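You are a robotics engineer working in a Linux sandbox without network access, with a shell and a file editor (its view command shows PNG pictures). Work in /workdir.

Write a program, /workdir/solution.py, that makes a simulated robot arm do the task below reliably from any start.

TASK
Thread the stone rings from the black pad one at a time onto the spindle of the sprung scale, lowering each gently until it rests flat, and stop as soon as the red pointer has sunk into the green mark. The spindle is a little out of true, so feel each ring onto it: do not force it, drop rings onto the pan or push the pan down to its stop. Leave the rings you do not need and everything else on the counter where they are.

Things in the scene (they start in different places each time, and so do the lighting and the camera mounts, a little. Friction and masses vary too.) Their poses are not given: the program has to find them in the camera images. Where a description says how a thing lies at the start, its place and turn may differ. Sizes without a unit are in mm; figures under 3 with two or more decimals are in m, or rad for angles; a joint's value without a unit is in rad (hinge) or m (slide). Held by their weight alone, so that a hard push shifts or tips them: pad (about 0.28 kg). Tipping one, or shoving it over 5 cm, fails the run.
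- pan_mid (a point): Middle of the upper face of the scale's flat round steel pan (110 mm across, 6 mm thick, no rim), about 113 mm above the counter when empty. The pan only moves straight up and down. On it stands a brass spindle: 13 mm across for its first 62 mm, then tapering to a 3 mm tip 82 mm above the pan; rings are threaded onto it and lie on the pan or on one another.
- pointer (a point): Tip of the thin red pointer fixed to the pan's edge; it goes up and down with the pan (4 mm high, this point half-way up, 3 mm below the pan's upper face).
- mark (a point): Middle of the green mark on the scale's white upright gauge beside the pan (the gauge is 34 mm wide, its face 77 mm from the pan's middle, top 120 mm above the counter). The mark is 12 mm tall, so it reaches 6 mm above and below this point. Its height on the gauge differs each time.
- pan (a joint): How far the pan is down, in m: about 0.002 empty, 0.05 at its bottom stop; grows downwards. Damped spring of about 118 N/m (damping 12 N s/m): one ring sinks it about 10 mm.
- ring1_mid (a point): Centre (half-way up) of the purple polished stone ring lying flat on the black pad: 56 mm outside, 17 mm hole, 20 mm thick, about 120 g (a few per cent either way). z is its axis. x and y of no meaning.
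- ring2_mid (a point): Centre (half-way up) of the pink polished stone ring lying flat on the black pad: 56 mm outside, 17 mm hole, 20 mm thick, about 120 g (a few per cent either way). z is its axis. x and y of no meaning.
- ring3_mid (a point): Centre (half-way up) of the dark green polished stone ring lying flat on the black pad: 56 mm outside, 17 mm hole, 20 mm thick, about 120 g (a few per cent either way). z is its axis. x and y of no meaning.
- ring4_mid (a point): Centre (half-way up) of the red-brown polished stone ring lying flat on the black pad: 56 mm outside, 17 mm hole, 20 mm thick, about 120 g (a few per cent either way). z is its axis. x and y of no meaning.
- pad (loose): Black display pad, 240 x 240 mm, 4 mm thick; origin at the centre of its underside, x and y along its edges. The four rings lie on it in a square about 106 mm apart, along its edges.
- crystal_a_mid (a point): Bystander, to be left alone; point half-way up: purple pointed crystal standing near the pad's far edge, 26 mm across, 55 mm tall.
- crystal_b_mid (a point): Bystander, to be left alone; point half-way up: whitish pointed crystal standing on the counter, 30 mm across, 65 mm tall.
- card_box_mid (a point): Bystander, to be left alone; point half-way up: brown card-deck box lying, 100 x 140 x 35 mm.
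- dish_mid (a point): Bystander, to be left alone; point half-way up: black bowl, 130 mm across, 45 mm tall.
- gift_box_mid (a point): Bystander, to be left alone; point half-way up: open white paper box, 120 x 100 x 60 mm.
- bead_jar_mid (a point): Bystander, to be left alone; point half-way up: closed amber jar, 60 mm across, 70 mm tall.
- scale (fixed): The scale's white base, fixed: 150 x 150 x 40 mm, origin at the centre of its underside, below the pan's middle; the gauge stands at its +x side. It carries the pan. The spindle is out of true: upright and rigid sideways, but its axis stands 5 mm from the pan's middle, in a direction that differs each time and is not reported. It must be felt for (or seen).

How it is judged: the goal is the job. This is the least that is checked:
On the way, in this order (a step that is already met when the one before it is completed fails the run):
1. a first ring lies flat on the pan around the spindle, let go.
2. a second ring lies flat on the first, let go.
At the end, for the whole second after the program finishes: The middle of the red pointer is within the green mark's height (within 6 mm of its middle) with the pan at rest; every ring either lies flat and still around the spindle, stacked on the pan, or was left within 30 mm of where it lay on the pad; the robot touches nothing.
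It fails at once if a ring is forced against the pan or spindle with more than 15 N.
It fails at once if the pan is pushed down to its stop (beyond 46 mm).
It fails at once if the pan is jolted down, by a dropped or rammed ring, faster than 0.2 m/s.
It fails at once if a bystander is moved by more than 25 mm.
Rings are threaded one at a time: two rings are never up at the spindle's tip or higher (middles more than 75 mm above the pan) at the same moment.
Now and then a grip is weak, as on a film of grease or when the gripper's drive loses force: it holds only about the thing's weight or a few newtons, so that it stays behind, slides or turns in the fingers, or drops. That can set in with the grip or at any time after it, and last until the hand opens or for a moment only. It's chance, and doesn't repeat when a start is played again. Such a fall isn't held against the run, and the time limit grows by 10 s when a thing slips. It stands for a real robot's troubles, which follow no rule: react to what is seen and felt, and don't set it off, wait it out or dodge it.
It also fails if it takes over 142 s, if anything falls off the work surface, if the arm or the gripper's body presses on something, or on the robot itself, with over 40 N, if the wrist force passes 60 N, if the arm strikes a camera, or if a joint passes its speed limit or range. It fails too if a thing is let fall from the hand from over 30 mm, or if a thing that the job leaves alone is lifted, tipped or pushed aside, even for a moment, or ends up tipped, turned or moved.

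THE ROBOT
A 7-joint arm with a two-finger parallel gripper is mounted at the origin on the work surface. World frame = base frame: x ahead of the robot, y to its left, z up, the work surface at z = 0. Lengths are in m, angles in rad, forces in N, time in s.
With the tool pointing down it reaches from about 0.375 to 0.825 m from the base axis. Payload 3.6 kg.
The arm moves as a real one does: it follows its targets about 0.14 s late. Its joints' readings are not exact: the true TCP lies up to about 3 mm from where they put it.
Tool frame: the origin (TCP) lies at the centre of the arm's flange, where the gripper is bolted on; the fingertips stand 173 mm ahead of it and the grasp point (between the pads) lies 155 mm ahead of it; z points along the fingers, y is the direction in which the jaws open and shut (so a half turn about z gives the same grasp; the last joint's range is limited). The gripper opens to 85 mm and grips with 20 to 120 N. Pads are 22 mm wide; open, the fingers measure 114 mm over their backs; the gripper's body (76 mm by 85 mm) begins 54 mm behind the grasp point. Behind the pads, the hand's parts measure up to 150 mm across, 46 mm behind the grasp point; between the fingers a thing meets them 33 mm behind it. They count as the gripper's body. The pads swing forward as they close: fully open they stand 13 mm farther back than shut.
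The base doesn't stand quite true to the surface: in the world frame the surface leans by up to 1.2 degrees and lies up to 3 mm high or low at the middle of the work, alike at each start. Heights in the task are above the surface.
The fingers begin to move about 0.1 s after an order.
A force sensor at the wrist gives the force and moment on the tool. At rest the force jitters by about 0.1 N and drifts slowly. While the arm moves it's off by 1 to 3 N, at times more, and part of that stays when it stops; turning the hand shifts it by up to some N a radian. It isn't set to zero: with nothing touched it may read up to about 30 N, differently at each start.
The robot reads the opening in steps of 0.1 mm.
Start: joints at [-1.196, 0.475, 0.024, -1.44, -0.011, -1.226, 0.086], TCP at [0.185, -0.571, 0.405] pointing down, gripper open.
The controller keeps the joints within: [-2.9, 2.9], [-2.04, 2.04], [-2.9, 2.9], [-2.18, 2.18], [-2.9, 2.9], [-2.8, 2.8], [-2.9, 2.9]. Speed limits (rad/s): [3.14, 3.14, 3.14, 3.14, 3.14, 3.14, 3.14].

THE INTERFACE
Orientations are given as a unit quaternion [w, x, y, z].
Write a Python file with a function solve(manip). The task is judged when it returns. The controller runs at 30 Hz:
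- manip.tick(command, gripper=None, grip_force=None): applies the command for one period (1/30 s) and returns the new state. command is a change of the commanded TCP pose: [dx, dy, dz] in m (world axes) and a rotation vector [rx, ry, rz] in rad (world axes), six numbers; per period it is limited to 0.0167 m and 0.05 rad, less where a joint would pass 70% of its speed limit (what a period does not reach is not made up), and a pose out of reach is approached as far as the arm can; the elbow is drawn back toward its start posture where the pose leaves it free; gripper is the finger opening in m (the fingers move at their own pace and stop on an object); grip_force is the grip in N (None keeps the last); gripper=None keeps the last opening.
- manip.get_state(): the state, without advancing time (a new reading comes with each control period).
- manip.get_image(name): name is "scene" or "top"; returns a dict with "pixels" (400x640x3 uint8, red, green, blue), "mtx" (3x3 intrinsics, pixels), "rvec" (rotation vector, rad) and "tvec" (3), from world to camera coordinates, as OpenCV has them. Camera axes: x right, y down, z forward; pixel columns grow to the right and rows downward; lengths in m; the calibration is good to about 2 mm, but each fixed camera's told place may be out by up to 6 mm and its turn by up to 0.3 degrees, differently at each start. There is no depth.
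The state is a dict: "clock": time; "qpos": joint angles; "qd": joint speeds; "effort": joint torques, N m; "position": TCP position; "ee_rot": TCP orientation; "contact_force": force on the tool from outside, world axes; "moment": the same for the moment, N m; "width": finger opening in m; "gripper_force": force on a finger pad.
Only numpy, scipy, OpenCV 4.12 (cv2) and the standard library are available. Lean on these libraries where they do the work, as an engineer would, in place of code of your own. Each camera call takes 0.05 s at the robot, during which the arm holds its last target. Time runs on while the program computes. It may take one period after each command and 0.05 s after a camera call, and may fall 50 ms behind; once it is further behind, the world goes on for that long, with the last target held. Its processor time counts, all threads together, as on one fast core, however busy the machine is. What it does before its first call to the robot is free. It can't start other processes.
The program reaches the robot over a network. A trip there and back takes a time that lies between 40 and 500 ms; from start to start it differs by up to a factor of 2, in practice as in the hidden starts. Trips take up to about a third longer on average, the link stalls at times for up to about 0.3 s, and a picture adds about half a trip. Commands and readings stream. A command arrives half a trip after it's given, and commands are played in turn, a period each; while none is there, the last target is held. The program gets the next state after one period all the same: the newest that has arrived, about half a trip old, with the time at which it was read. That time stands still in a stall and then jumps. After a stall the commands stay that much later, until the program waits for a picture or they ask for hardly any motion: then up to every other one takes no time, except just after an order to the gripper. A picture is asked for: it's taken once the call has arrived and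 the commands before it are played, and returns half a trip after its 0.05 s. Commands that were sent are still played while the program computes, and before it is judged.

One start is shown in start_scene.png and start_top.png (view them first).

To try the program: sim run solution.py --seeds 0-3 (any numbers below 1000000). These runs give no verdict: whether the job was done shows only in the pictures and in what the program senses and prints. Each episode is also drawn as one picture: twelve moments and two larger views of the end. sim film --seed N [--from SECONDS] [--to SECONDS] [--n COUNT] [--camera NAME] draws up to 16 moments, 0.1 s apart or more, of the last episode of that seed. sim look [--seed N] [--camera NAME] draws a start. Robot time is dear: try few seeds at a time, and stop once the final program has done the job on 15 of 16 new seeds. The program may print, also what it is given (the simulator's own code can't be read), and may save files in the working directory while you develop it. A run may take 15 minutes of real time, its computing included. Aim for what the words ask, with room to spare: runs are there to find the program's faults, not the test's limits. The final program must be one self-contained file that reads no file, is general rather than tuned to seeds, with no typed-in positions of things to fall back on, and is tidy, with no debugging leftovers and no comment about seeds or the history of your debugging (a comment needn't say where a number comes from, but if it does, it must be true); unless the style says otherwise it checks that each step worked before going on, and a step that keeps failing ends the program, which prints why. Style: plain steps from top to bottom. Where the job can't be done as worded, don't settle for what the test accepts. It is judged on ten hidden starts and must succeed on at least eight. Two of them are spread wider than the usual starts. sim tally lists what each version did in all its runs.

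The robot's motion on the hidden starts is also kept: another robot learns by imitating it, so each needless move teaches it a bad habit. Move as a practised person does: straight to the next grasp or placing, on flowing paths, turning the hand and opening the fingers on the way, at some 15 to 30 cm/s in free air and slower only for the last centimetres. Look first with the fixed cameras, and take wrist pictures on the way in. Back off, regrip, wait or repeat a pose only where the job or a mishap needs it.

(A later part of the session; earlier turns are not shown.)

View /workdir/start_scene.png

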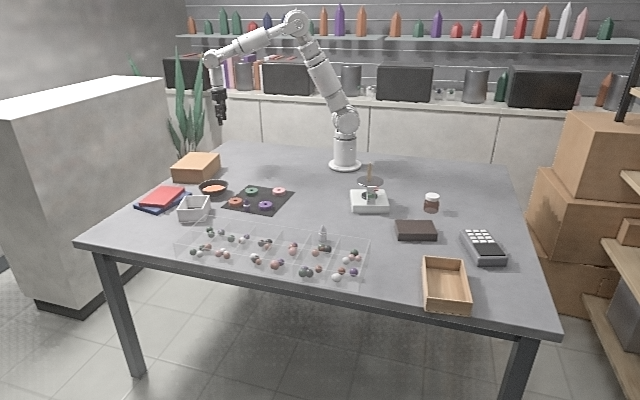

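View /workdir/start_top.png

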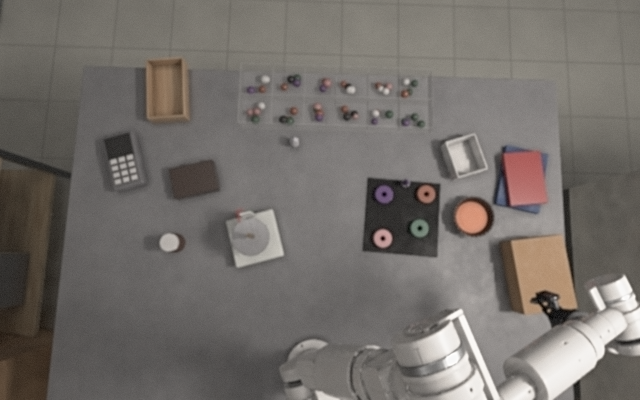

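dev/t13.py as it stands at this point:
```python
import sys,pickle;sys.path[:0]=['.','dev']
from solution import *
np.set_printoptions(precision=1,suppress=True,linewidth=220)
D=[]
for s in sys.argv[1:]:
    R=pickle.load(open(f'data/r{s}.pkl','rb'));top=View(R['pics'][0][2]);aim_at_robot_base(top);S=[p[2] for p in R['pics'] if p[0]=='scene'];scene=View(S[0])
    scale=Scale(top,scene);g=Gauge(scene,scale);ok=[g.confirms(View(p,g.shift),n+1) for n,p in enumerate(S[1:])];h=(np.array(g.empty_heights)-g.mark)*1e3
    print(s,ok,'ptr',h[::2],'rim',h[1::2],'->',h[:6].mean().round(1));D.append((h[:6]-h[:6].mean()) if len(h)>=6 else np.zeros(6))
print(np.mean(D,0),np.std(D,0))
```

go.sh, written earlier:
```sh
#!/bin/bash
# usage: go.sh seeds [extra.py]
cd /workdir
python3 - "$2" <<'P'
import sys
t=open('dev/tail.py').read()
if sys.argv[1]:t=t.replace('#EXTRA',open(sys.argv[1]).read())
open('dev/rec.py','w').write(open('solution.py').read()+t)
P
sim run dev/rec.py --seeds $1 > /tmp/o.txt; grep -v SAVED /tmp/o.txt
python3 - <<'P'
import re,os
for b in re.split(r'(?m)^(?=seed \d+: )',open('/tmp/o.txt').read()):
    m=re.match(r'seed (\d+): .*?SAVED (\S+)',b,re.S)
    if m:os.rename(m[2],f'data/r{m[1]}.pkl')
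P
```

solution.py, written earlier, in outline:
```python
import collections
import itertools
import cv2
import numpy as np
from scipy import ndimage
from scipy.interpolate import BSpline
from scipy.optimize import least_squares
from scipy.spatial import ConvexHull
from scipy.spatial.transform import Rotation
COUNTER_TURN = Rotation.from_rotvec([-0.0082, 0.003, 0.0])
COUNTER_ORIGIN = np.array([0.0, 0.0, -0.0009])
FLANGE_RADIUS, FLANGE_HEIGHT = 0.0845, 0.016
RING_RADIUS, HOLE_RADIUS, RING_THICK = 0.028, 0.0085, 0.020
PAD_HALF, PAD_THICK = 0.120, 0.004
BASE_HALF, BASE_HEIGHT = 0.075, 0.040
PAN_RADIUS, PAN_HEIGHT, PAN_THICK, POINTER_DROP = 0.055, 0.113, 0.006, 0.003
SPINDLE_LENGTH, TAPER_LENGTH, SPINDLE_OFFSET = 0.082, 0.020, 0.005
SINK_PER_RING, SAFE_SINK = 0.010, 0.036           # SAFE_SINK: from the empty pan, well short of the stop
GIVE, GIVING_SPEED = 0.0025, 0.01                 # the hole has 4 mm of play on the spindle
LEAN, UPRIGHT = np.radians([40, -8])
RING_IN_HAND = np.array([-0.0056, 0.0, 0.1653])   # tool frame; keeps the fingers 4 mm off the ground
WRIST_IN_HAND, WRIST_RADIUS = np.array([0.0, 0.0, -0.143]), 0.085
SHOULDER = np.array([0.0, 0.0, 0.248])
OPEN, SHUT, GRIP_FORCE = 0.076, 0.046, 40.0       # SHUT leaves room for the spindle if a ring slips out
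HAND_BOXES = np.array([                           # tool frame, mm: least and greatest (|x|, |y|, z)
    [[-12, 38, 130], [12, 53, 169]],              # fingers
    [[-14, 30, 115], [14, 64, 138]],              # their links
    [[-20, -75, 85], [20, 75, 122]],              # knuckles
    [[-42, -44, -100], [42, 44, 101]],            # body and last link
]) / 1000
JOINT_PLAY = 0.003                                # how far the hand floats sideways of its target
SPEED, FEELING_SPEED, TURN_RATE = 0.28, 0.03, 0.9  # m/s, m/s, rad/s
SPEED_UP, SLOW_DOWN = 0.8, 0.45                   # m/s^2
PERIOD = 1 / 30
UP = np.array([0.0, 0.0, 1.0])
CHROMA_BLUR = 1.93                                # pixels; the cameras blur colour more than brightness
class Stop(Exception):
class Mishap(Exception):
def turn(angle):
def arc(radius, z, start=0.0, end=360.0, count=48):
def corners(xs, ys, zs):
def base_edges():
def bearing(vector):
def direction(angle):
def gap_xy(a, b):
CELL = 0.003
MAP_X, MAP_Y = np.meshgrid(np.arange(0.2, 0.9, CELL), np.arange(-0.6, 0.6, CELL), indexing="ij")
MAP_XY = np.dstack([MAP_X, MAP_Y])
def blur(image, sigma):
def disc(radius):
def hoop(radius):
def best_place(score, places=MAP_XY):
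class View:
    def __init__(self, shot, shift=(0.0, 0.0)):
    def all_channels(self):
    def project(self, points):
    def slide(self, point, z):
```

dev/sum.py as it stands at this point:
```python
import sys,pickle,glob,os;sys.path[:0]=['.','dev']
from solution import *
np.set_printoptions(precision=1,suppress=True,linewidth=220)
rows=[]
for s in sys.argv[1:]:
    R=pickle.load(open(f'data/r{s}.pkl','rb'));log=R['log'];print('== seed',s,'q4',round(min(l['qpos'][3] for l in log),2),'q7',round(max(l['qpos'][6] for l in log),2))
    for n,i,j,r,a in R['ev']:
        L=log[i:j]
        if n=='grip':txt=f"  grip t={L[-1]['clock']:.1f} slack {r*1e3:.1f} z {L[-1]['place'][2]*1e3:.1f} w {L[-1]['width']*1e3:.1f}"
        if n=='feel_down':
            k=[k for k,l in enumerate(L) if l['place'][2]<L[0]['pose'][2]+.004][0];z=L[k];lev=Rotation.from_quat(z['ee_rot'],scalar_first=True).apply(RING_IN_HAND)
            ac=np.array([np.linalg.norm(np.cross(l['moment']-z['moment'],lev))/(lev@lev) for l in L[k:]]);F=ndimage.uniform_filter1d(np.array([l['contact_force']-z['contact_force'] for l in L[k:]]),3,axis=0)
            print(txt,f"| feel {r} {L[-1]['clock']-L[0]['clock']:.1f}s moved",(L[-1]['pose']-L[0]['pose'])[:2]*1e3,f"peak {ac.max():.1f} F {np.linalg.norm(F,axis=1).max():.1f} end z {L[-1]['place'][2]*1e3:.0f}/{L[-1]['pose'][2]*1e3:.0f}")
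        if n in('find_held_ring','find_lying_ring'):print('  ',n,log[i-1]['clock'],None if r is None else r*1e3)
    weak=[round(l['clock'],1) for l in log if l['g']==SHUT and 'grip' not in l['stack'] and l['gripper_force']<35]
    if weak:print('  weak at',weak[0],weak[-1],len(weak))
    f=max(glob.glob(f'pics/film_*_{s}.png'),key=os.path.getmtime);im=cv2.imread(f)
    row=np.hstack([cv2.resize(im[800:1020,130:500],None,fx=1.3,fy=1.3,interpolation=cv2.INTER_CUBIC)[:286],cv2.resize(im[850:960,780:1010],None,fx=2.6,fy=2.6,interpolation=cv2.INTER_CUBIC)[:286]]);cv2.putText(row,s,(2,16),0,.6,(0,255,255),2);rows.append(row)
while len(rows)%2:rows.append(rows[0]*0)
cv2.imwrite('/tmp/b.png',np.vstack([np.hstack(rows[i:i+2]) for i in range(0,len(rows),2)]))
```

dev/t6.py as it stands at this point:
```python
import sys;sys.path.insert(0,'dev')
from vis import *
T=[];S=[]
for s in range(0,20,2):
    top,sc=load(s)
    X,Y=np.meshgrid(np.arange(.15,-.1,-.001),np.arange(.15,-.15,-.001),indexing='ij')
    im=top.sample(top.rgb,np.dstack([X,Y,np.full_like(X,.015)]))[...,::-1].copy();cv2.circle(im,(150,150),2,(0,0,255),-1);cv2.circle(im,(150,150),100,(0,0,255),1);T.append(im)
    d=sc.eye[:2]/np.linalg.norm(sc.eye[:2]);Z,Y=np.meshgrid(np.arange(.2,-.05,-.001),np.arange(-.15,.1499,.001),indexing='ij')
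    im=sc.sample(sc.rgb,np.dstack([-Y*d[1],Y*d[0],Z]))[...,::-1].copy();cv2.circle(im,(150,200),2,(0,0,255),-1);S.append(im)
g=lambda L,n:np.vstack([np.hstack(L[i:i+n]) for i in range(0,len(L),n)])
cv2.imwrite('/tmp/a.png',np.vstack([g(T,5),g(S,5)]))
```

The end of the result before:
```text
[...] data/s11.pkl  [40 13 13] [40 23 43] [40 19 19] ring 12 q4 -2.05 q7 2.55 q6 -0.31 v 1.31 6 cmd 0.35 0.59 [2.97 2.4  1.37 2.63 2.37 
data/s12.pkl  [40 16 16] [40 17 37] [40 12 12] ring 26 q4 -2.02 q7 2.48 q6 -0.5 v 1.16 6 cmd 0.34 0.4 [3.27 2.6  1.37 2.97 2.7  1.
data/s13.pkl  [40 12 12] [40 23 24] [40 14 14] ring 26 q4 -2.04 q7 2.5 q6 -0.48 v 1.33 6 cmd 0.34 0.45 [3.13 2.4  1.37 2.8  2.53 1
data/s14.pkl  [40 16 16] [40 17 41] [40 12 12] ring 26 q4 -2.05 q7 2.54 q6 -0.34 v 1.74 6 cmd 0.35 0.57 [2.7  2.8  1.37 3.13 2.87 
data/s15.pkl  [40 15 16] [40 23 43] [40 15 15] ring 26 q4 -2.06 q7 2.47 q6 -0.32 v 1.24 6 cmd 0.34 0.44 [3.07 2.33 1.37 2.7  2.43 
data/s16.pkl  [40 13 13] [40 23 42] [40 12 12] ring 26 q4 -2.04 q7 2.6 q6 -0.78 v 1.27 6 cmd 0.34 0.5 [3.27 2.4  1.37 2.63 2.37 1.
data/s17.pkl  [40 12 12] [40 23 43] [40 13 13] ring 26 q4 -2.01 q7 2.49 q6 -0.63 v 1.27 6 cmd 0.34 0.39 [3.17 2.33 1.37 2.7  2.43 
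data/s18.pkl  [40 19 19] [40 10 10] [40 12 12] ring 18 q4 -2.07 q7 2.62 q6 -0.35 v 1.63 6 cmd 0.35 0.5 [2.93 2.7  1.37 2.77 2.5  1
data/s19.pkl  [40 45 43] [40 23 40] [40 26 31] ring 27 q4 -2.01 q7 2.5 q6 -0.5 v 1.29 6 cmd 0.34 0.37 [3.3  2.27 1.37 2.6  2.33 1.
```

```bash
cd /workdir; cat > dev/endzoom.py <<'E'
import sys,glob,os,cv2,numpy as np
ims=[]
for s in sys.argv[1:]:
    im=cv2.imread(max(glob.glob(f'pics/film_*_{s}.png'),key=os.path.getmtime))[675:,600:];f=im.astype(np.float32)
    g=cv2.GaussianBlur(f[...,1]-np.maximum(f[...,0],f[...,2]),(0,0),1.2);r=cv2.GaussianBlur(f[...,2]-np.maximum(f[...,0],f[...,1]),(0,0),1)
    sc=np.minimum(g,cv2.dilate(r,np.ones((9,17))))[215:275,285:400];v,u=np.unravel_index(sc.argmax(),sc.shape);v+=215;u+=285
    c=cv2.resize(im[v-16:v+10,u-10:u+16],None,fx=14,fy=14,interpolation=cv2.INTER_NEAREST);cv2.putText(c,s,(2,20),0,.8,(0,255,255),2);ims.append(c)
while len(ims)%5:ims.append(ims[0]*0)
cv2.imwrite('/tmp/a.png',np.vstack([np.hstack(ims[i:i+5]) for i in range(0,len(ims),5)]))
E
python3 dev/endzoom.py 1 2 3 4 5
```

View /tmp/a.png

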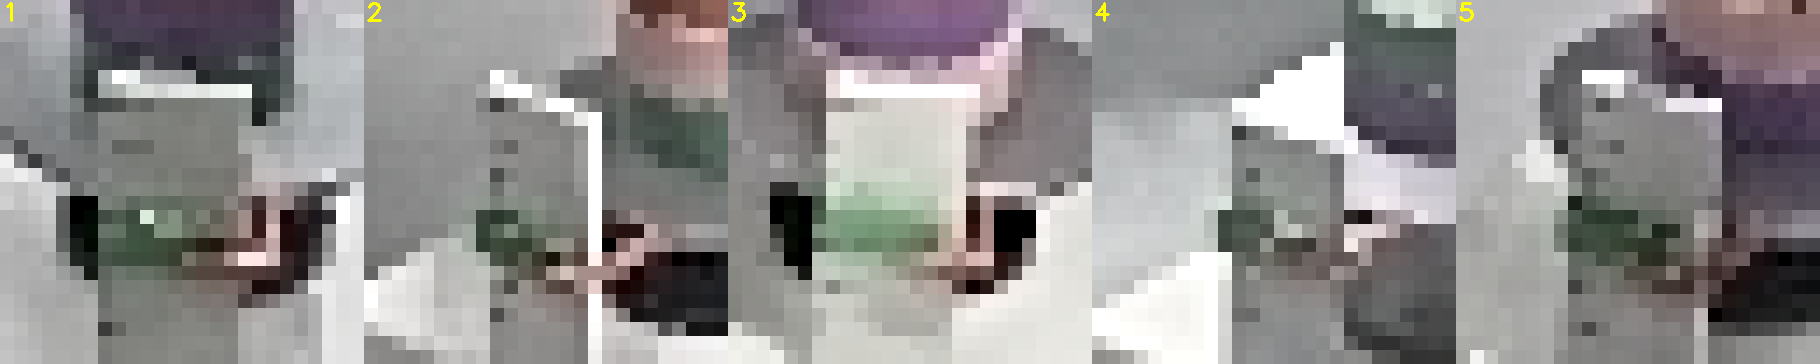

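```bash
cd /workdir; cat > dev/t14.py <<'E'
import sys,pickle,glob,os,subprocess;sys.path[:0]=['.','dev']
from solution import *
np.set_printoptions(precision=1,suppress=True,linewidth=220)
A=[]
for s in range(20):
    f=f'data/film0_{s}.png'
    if not os.path.exists(f):
        o=subprocess.run(f'sim film --seed {s} --from 0 --to 0.1 --n 1 --camera scene',shell=True,capture_output=True,text=True).stdout.split()[-1];cv2.imwrite(f,cv2.imread(o)[:,:600])
    d=pickle.load(open(f'data/s{s}.pkl','rb'));top,scene=View(d['top'][0]),View(d['scene'][0]);aim_at_robot_base(top);scale=Scale(top,scene);g=Gauge(scene,scale)
    im=cv2.imread(f)[...,::-1].copy();a=d['scene'][0]['pixels']
    gr=lambda x:cv2.GaussianBlur(cv2.cvtColor(x,cv2.COLOR_RGB2GRAY).astype(np.float32),(0,0),1)
    orb=cv2.SIFT_create();k1,d1=orb.detectAndCompute(a,None);k2,d2=orb.detectAndCompute(im,None);m=cv2.BFMatcher(crossCheck=True).match(d1,d2)
    H,_=cv2.estimateAffine2D(np.float32([k1[x.queryIdx].pt for x in m]),np.float32([k2[x.trainIdx].pt for x in m]),ransacReprojThreshold=1)
    v=View(dict(d['scene'][0],pixels=im,mtx=np.vstack([H,[0,0,1]])@d['scene'][0]['mtx']));g2=Gauge(v,scale)
    r=np.r_[np.array(g.empty_heights)-g.mark,np.array(g2.empty_heights)-g2.mark]*1e3;A.append(r);print(s,H[0,0].round(3),r,r.mean().round(1))
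A=np.array(A);a,b=A[:,:2].mean(1),A[:,2:].mean(1);print('mean diff',(a-b).mean(),'sigma each',np.std(a-b)/1.414,np.sort(A.mean(1)))
E
python3 dev/t14.py
```

```text
0 1.076 [22.3 22.9 23.1 22.7] 22.8
1 1.078 [28.7 29.1 29.1 29.6] 29.1
2 1.076 [28.6 29.  31.  30.3] 29.7
3 1.076 [22.8 24.7 24.  24.7] 24.1
4 1.078 [20.  22.2 21.1 21.8] 21.3
5 1.076 [27.8 25.6 26.9 26.8] 26.8
6 1.077 [21.5 22.1 21.9 22.2] 21.9
7 1.076 [31.9 32.  32.2 32.5] 32.2
8 1.077 [26.6 26.7 26.2 26.5] 26.5
9 1.077 [16.  18.7 14.3 18.4] 16.8
10 1.076 [22.5 22.3 21.5 21.9] 22.0
11 1.076 [32.6 32.3 32.4 32.6] 32.5
12 1.076 [22.5 22.5 23.3 24. ] 23.1
13 1.077 [22.2 20.9 23.7 23.6] 22.6
14 1.078 [20.2 18.9 24.3 23.2] 21.6
15 1.077 [22.2 20.3 21.3 22.1] 21.5
16 1.077 [19.8 20.7 19.9 20.8] 20.3
17 1.076 [26.9 25.5 26.6 25.8] 26.2
18 1.076 [22.8 23.7 23.2 24.4] 23.5
19 1.076 [21.8 21.3 21.1 20.9] 21.3
mean diff -0.5287014053360524 sigma each 0.7850006897737982 [16.8 20.3 21.3 21.3 21.5 21.6 21.9 22.  22.6 22.8 23.1 23.5 24.1 26.2 26.5 26.8 29.1 29.7 32.2 32.5]
```

```bash
cd /workdir; dev/go.sh 6-9; python3 dev/sum.py 6 7 8 9; python3 dev/t13.py 6 7 8 9
```

View /tmp/b.png

```text
seed 6: ran (24.28 s, 0.42 s of it while the program computed)
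  peaks (forces smoothed over 0.04 s; joint_speed as a share of its limit): {'wrist_N': 7.01, 'joint_speed': 0.47}
  printed:
    the pointer stands 21.6 mm above the middle of the mark
    ring 1 is on; the pointer stands 11.5 mm above the middle of the mark
    ring 2 is on; the pointer stands 1.4 mm above the middle of the mark
seed 7: ran (51.8 s, 0.52 s of it while the program computed)
  peaks (forces smoothed over 0.04 s; joint_speed as a share of its limit): {'wrist_N': 7.1, 'joint_speed': 0.36}
  printed:
    the pointer stands 32.4 mm above the middle of the mark
    ring 1 is on; the pointer stands 22.4 mm above the middle of the mark
    ring 2 is on; the pointer stands 12.9 mm above the middle of the mark
    the gauge does not show the ring; looking where it lies
    stopped: a ring has fallen and is not to be seen lying flat
seed 8: ran (34.29 s, 0.5 s of it while the program computed)
  peaks (forces smoothed over 0.04 s; joint_speed as a share of its limit): {'wrist_N': 11.72, 'joint_speed': 0.42}
  printed:
    the pointer stands 26.9 mm above the middle of the mark
    ring 1 is on; the pointer stands 16.6 mm above the middle of the mark
    ring 2 is on; the pointer stands 6.6 mm above the middle of the mark
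    ring 3 is on; the pointer stands -3.0 mm above the middle of the mark
seed 9: ran (24.7 s, 0.46 s of it while the program computed)
  peaks (forces smoothed over 0.04 s; joint_speed as a share of its limit): {'wrist_N': 6.97, 'joint_speed': 0.44}
  printed:
    the pointer stands 17.7 mm above the middle of the mark
    ring 1 is on; the pointer stands 8.5 mm above the middle of the mark
    ring 2 is on; the pointer stands -1.2 mm above the middle of the mark
seed 6 drawn, picture: /workdir/pics/film_31_6.png
seed 7 drawn, picture: /workdir/pics/film_31_7.png
seed 8 drawn, picture: /workdir/pics/film_31_8.png
seed 9 drawn, picture: /workdir/pics/film_31_9.png
4 run
== seed 6 q4 -2.04 q7 2.47
  grip t=4.5 slack 3.8 z 16.6 w 55.9 | feel True 2.8s moved [0. 0.] peak 0.6 F 1.0 end z 121/115
  grip t=14.8 slack -0.1 z 14.5 w 54.8 | feel True 2.9s moved [0. 0.] peak 0.5 F 1.3 end z 129/125
== seed 7 q4 -2.03 q7 2.43
  grip t=5.0 slack 4.0 z 16.6 w 54.9 | feel True 4.7s moved [1.1 1.2] peak 5.2 F 5.3 end z 123/115
  grip t=17.5 slack -0.6 z 14.2 w 54.4 | feel True 2.8s moved [0. 0.] peak 0.6 F 1.2 end z 130/125
  grip t=28.1 slack -0.5 z 13.9 w 54.7 | feel True 2.4s moved [0. 0.] peak 0.7 F 1.1 end z 141/135
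   find_lying_ring 35.85 [794.2 490.8  10. ]
   find_lying_ring 35.85 [ 455.2 -434.8   10. ]
   find_lying_ring 35.85 [ 461.6 -453.5   10. ]
   find_lying_ring 35.85 [792.1 501.2  10. ]
   find_lying_ring 35.85 [808.2 522.   10. ]
   find_lying_ring 35.85 [793.6 505.2  10. ]
   find_lying_ring 40.9333 [ 458.9 -437.8   10. ]
   find_lying_ring 40.9333 [872.2 513.2  10. ]
   find_lying_ring 40.9333 [ 464.6 -456.5   10. ]
   find_lying_ring 40.9333 [ 455.2 -434.8   10. ]
   find_lying_ring 40.9333 [ 461.6 -459.5   10. ]
   find_lying_ring 40.9333 [ 461.5 -451.9   10. ]
   find_lying_ring 46.9333 [ 461.6 -459.5   10. ]
   find_lying_ring 46.9333 [ 439.8 -450.1   10. ]
   find_lying_ring 46.9333 [ 456.9 -435.    10. ]
   find_lying_ring 46.9333 [488.4 333.9 143. ]
   find_lying_ring 46.9333 [792.4 501.5  10. ]
   find_lying_ring 46.9333 [ 458.2 -435.5   10. ]
== seed 8 q4 -2.02 q7 2.5
  grip t=5.1 slack 3.4 z 17.0 w 54.3 | feel True 3.3s moved [0. 0.] peak 0.6 F 1.1 end z 121/115
  grip t=15.3 slack 0.4 z 13.4 w 56.0 | feel True 2.8s moved [0. 0.] peak 0.5 F 1.4 end z 134/125
  grip t=25.2 slack -0.4 z 14.1 w 54.3 | feel True 2.7s moved [0. 0.] peak 0.4 F 0.8 end z 140/135
  weak at 16.1 16.2 3
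== seed 9 q4 -2.08 q7 2.54
  grip t=5.0 slack 3.6 z 16.7 w 55.1 | feel True 4.0s moved [1.9 4.3] peak 4.3 F 4.8 end z 122/115
  grip t=15.8 slack 0.2 z 14.2 w 54.8 | feel True 2.8s moved [-0.3 -2. ] peak 0.4 F 1.5 end z 130/125
6 [True, True] ptr [21.1 20.7 20.3] rim [22.  22.2 22.3] -> 21.4
7 [True, True, False] ptr [32.2 32.  34.1] rim [32.5 33.  33.9] -> 32.9
8 [True, True, True] ptr [27.  27.  27.1 28.6] rim [26.8 25.6 26.2 28.1] -> 26.6
9 [True, True] ptr [16.5 21.2 21.1] rim [18.8 17.3 17.6] -> 18.8
[-0.7  0.1  0.3 -0.4  0.7  0.1] [1.  0.4 1.4 0.9 1.2 0.9]
```

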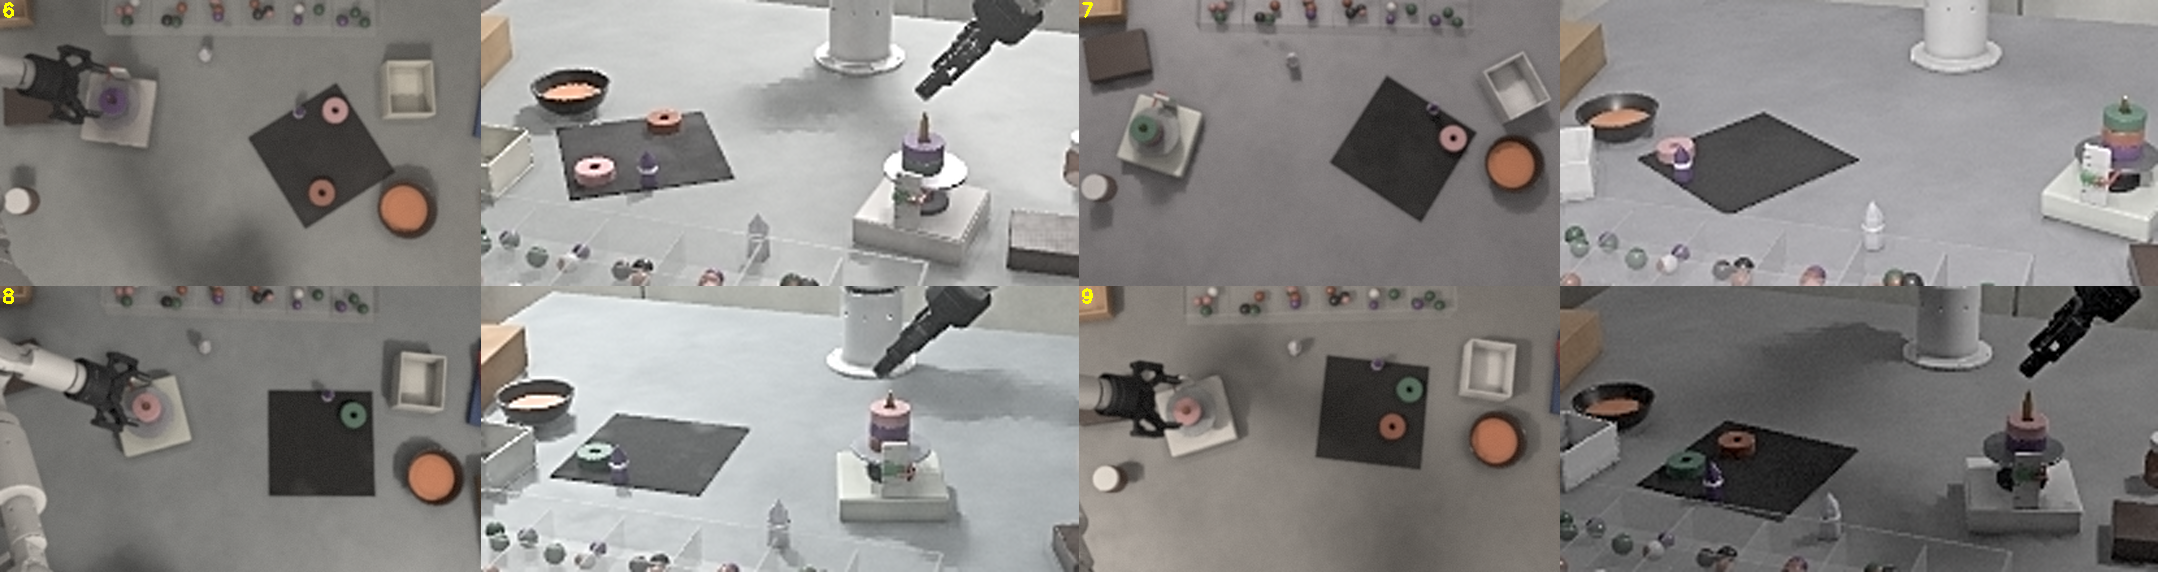

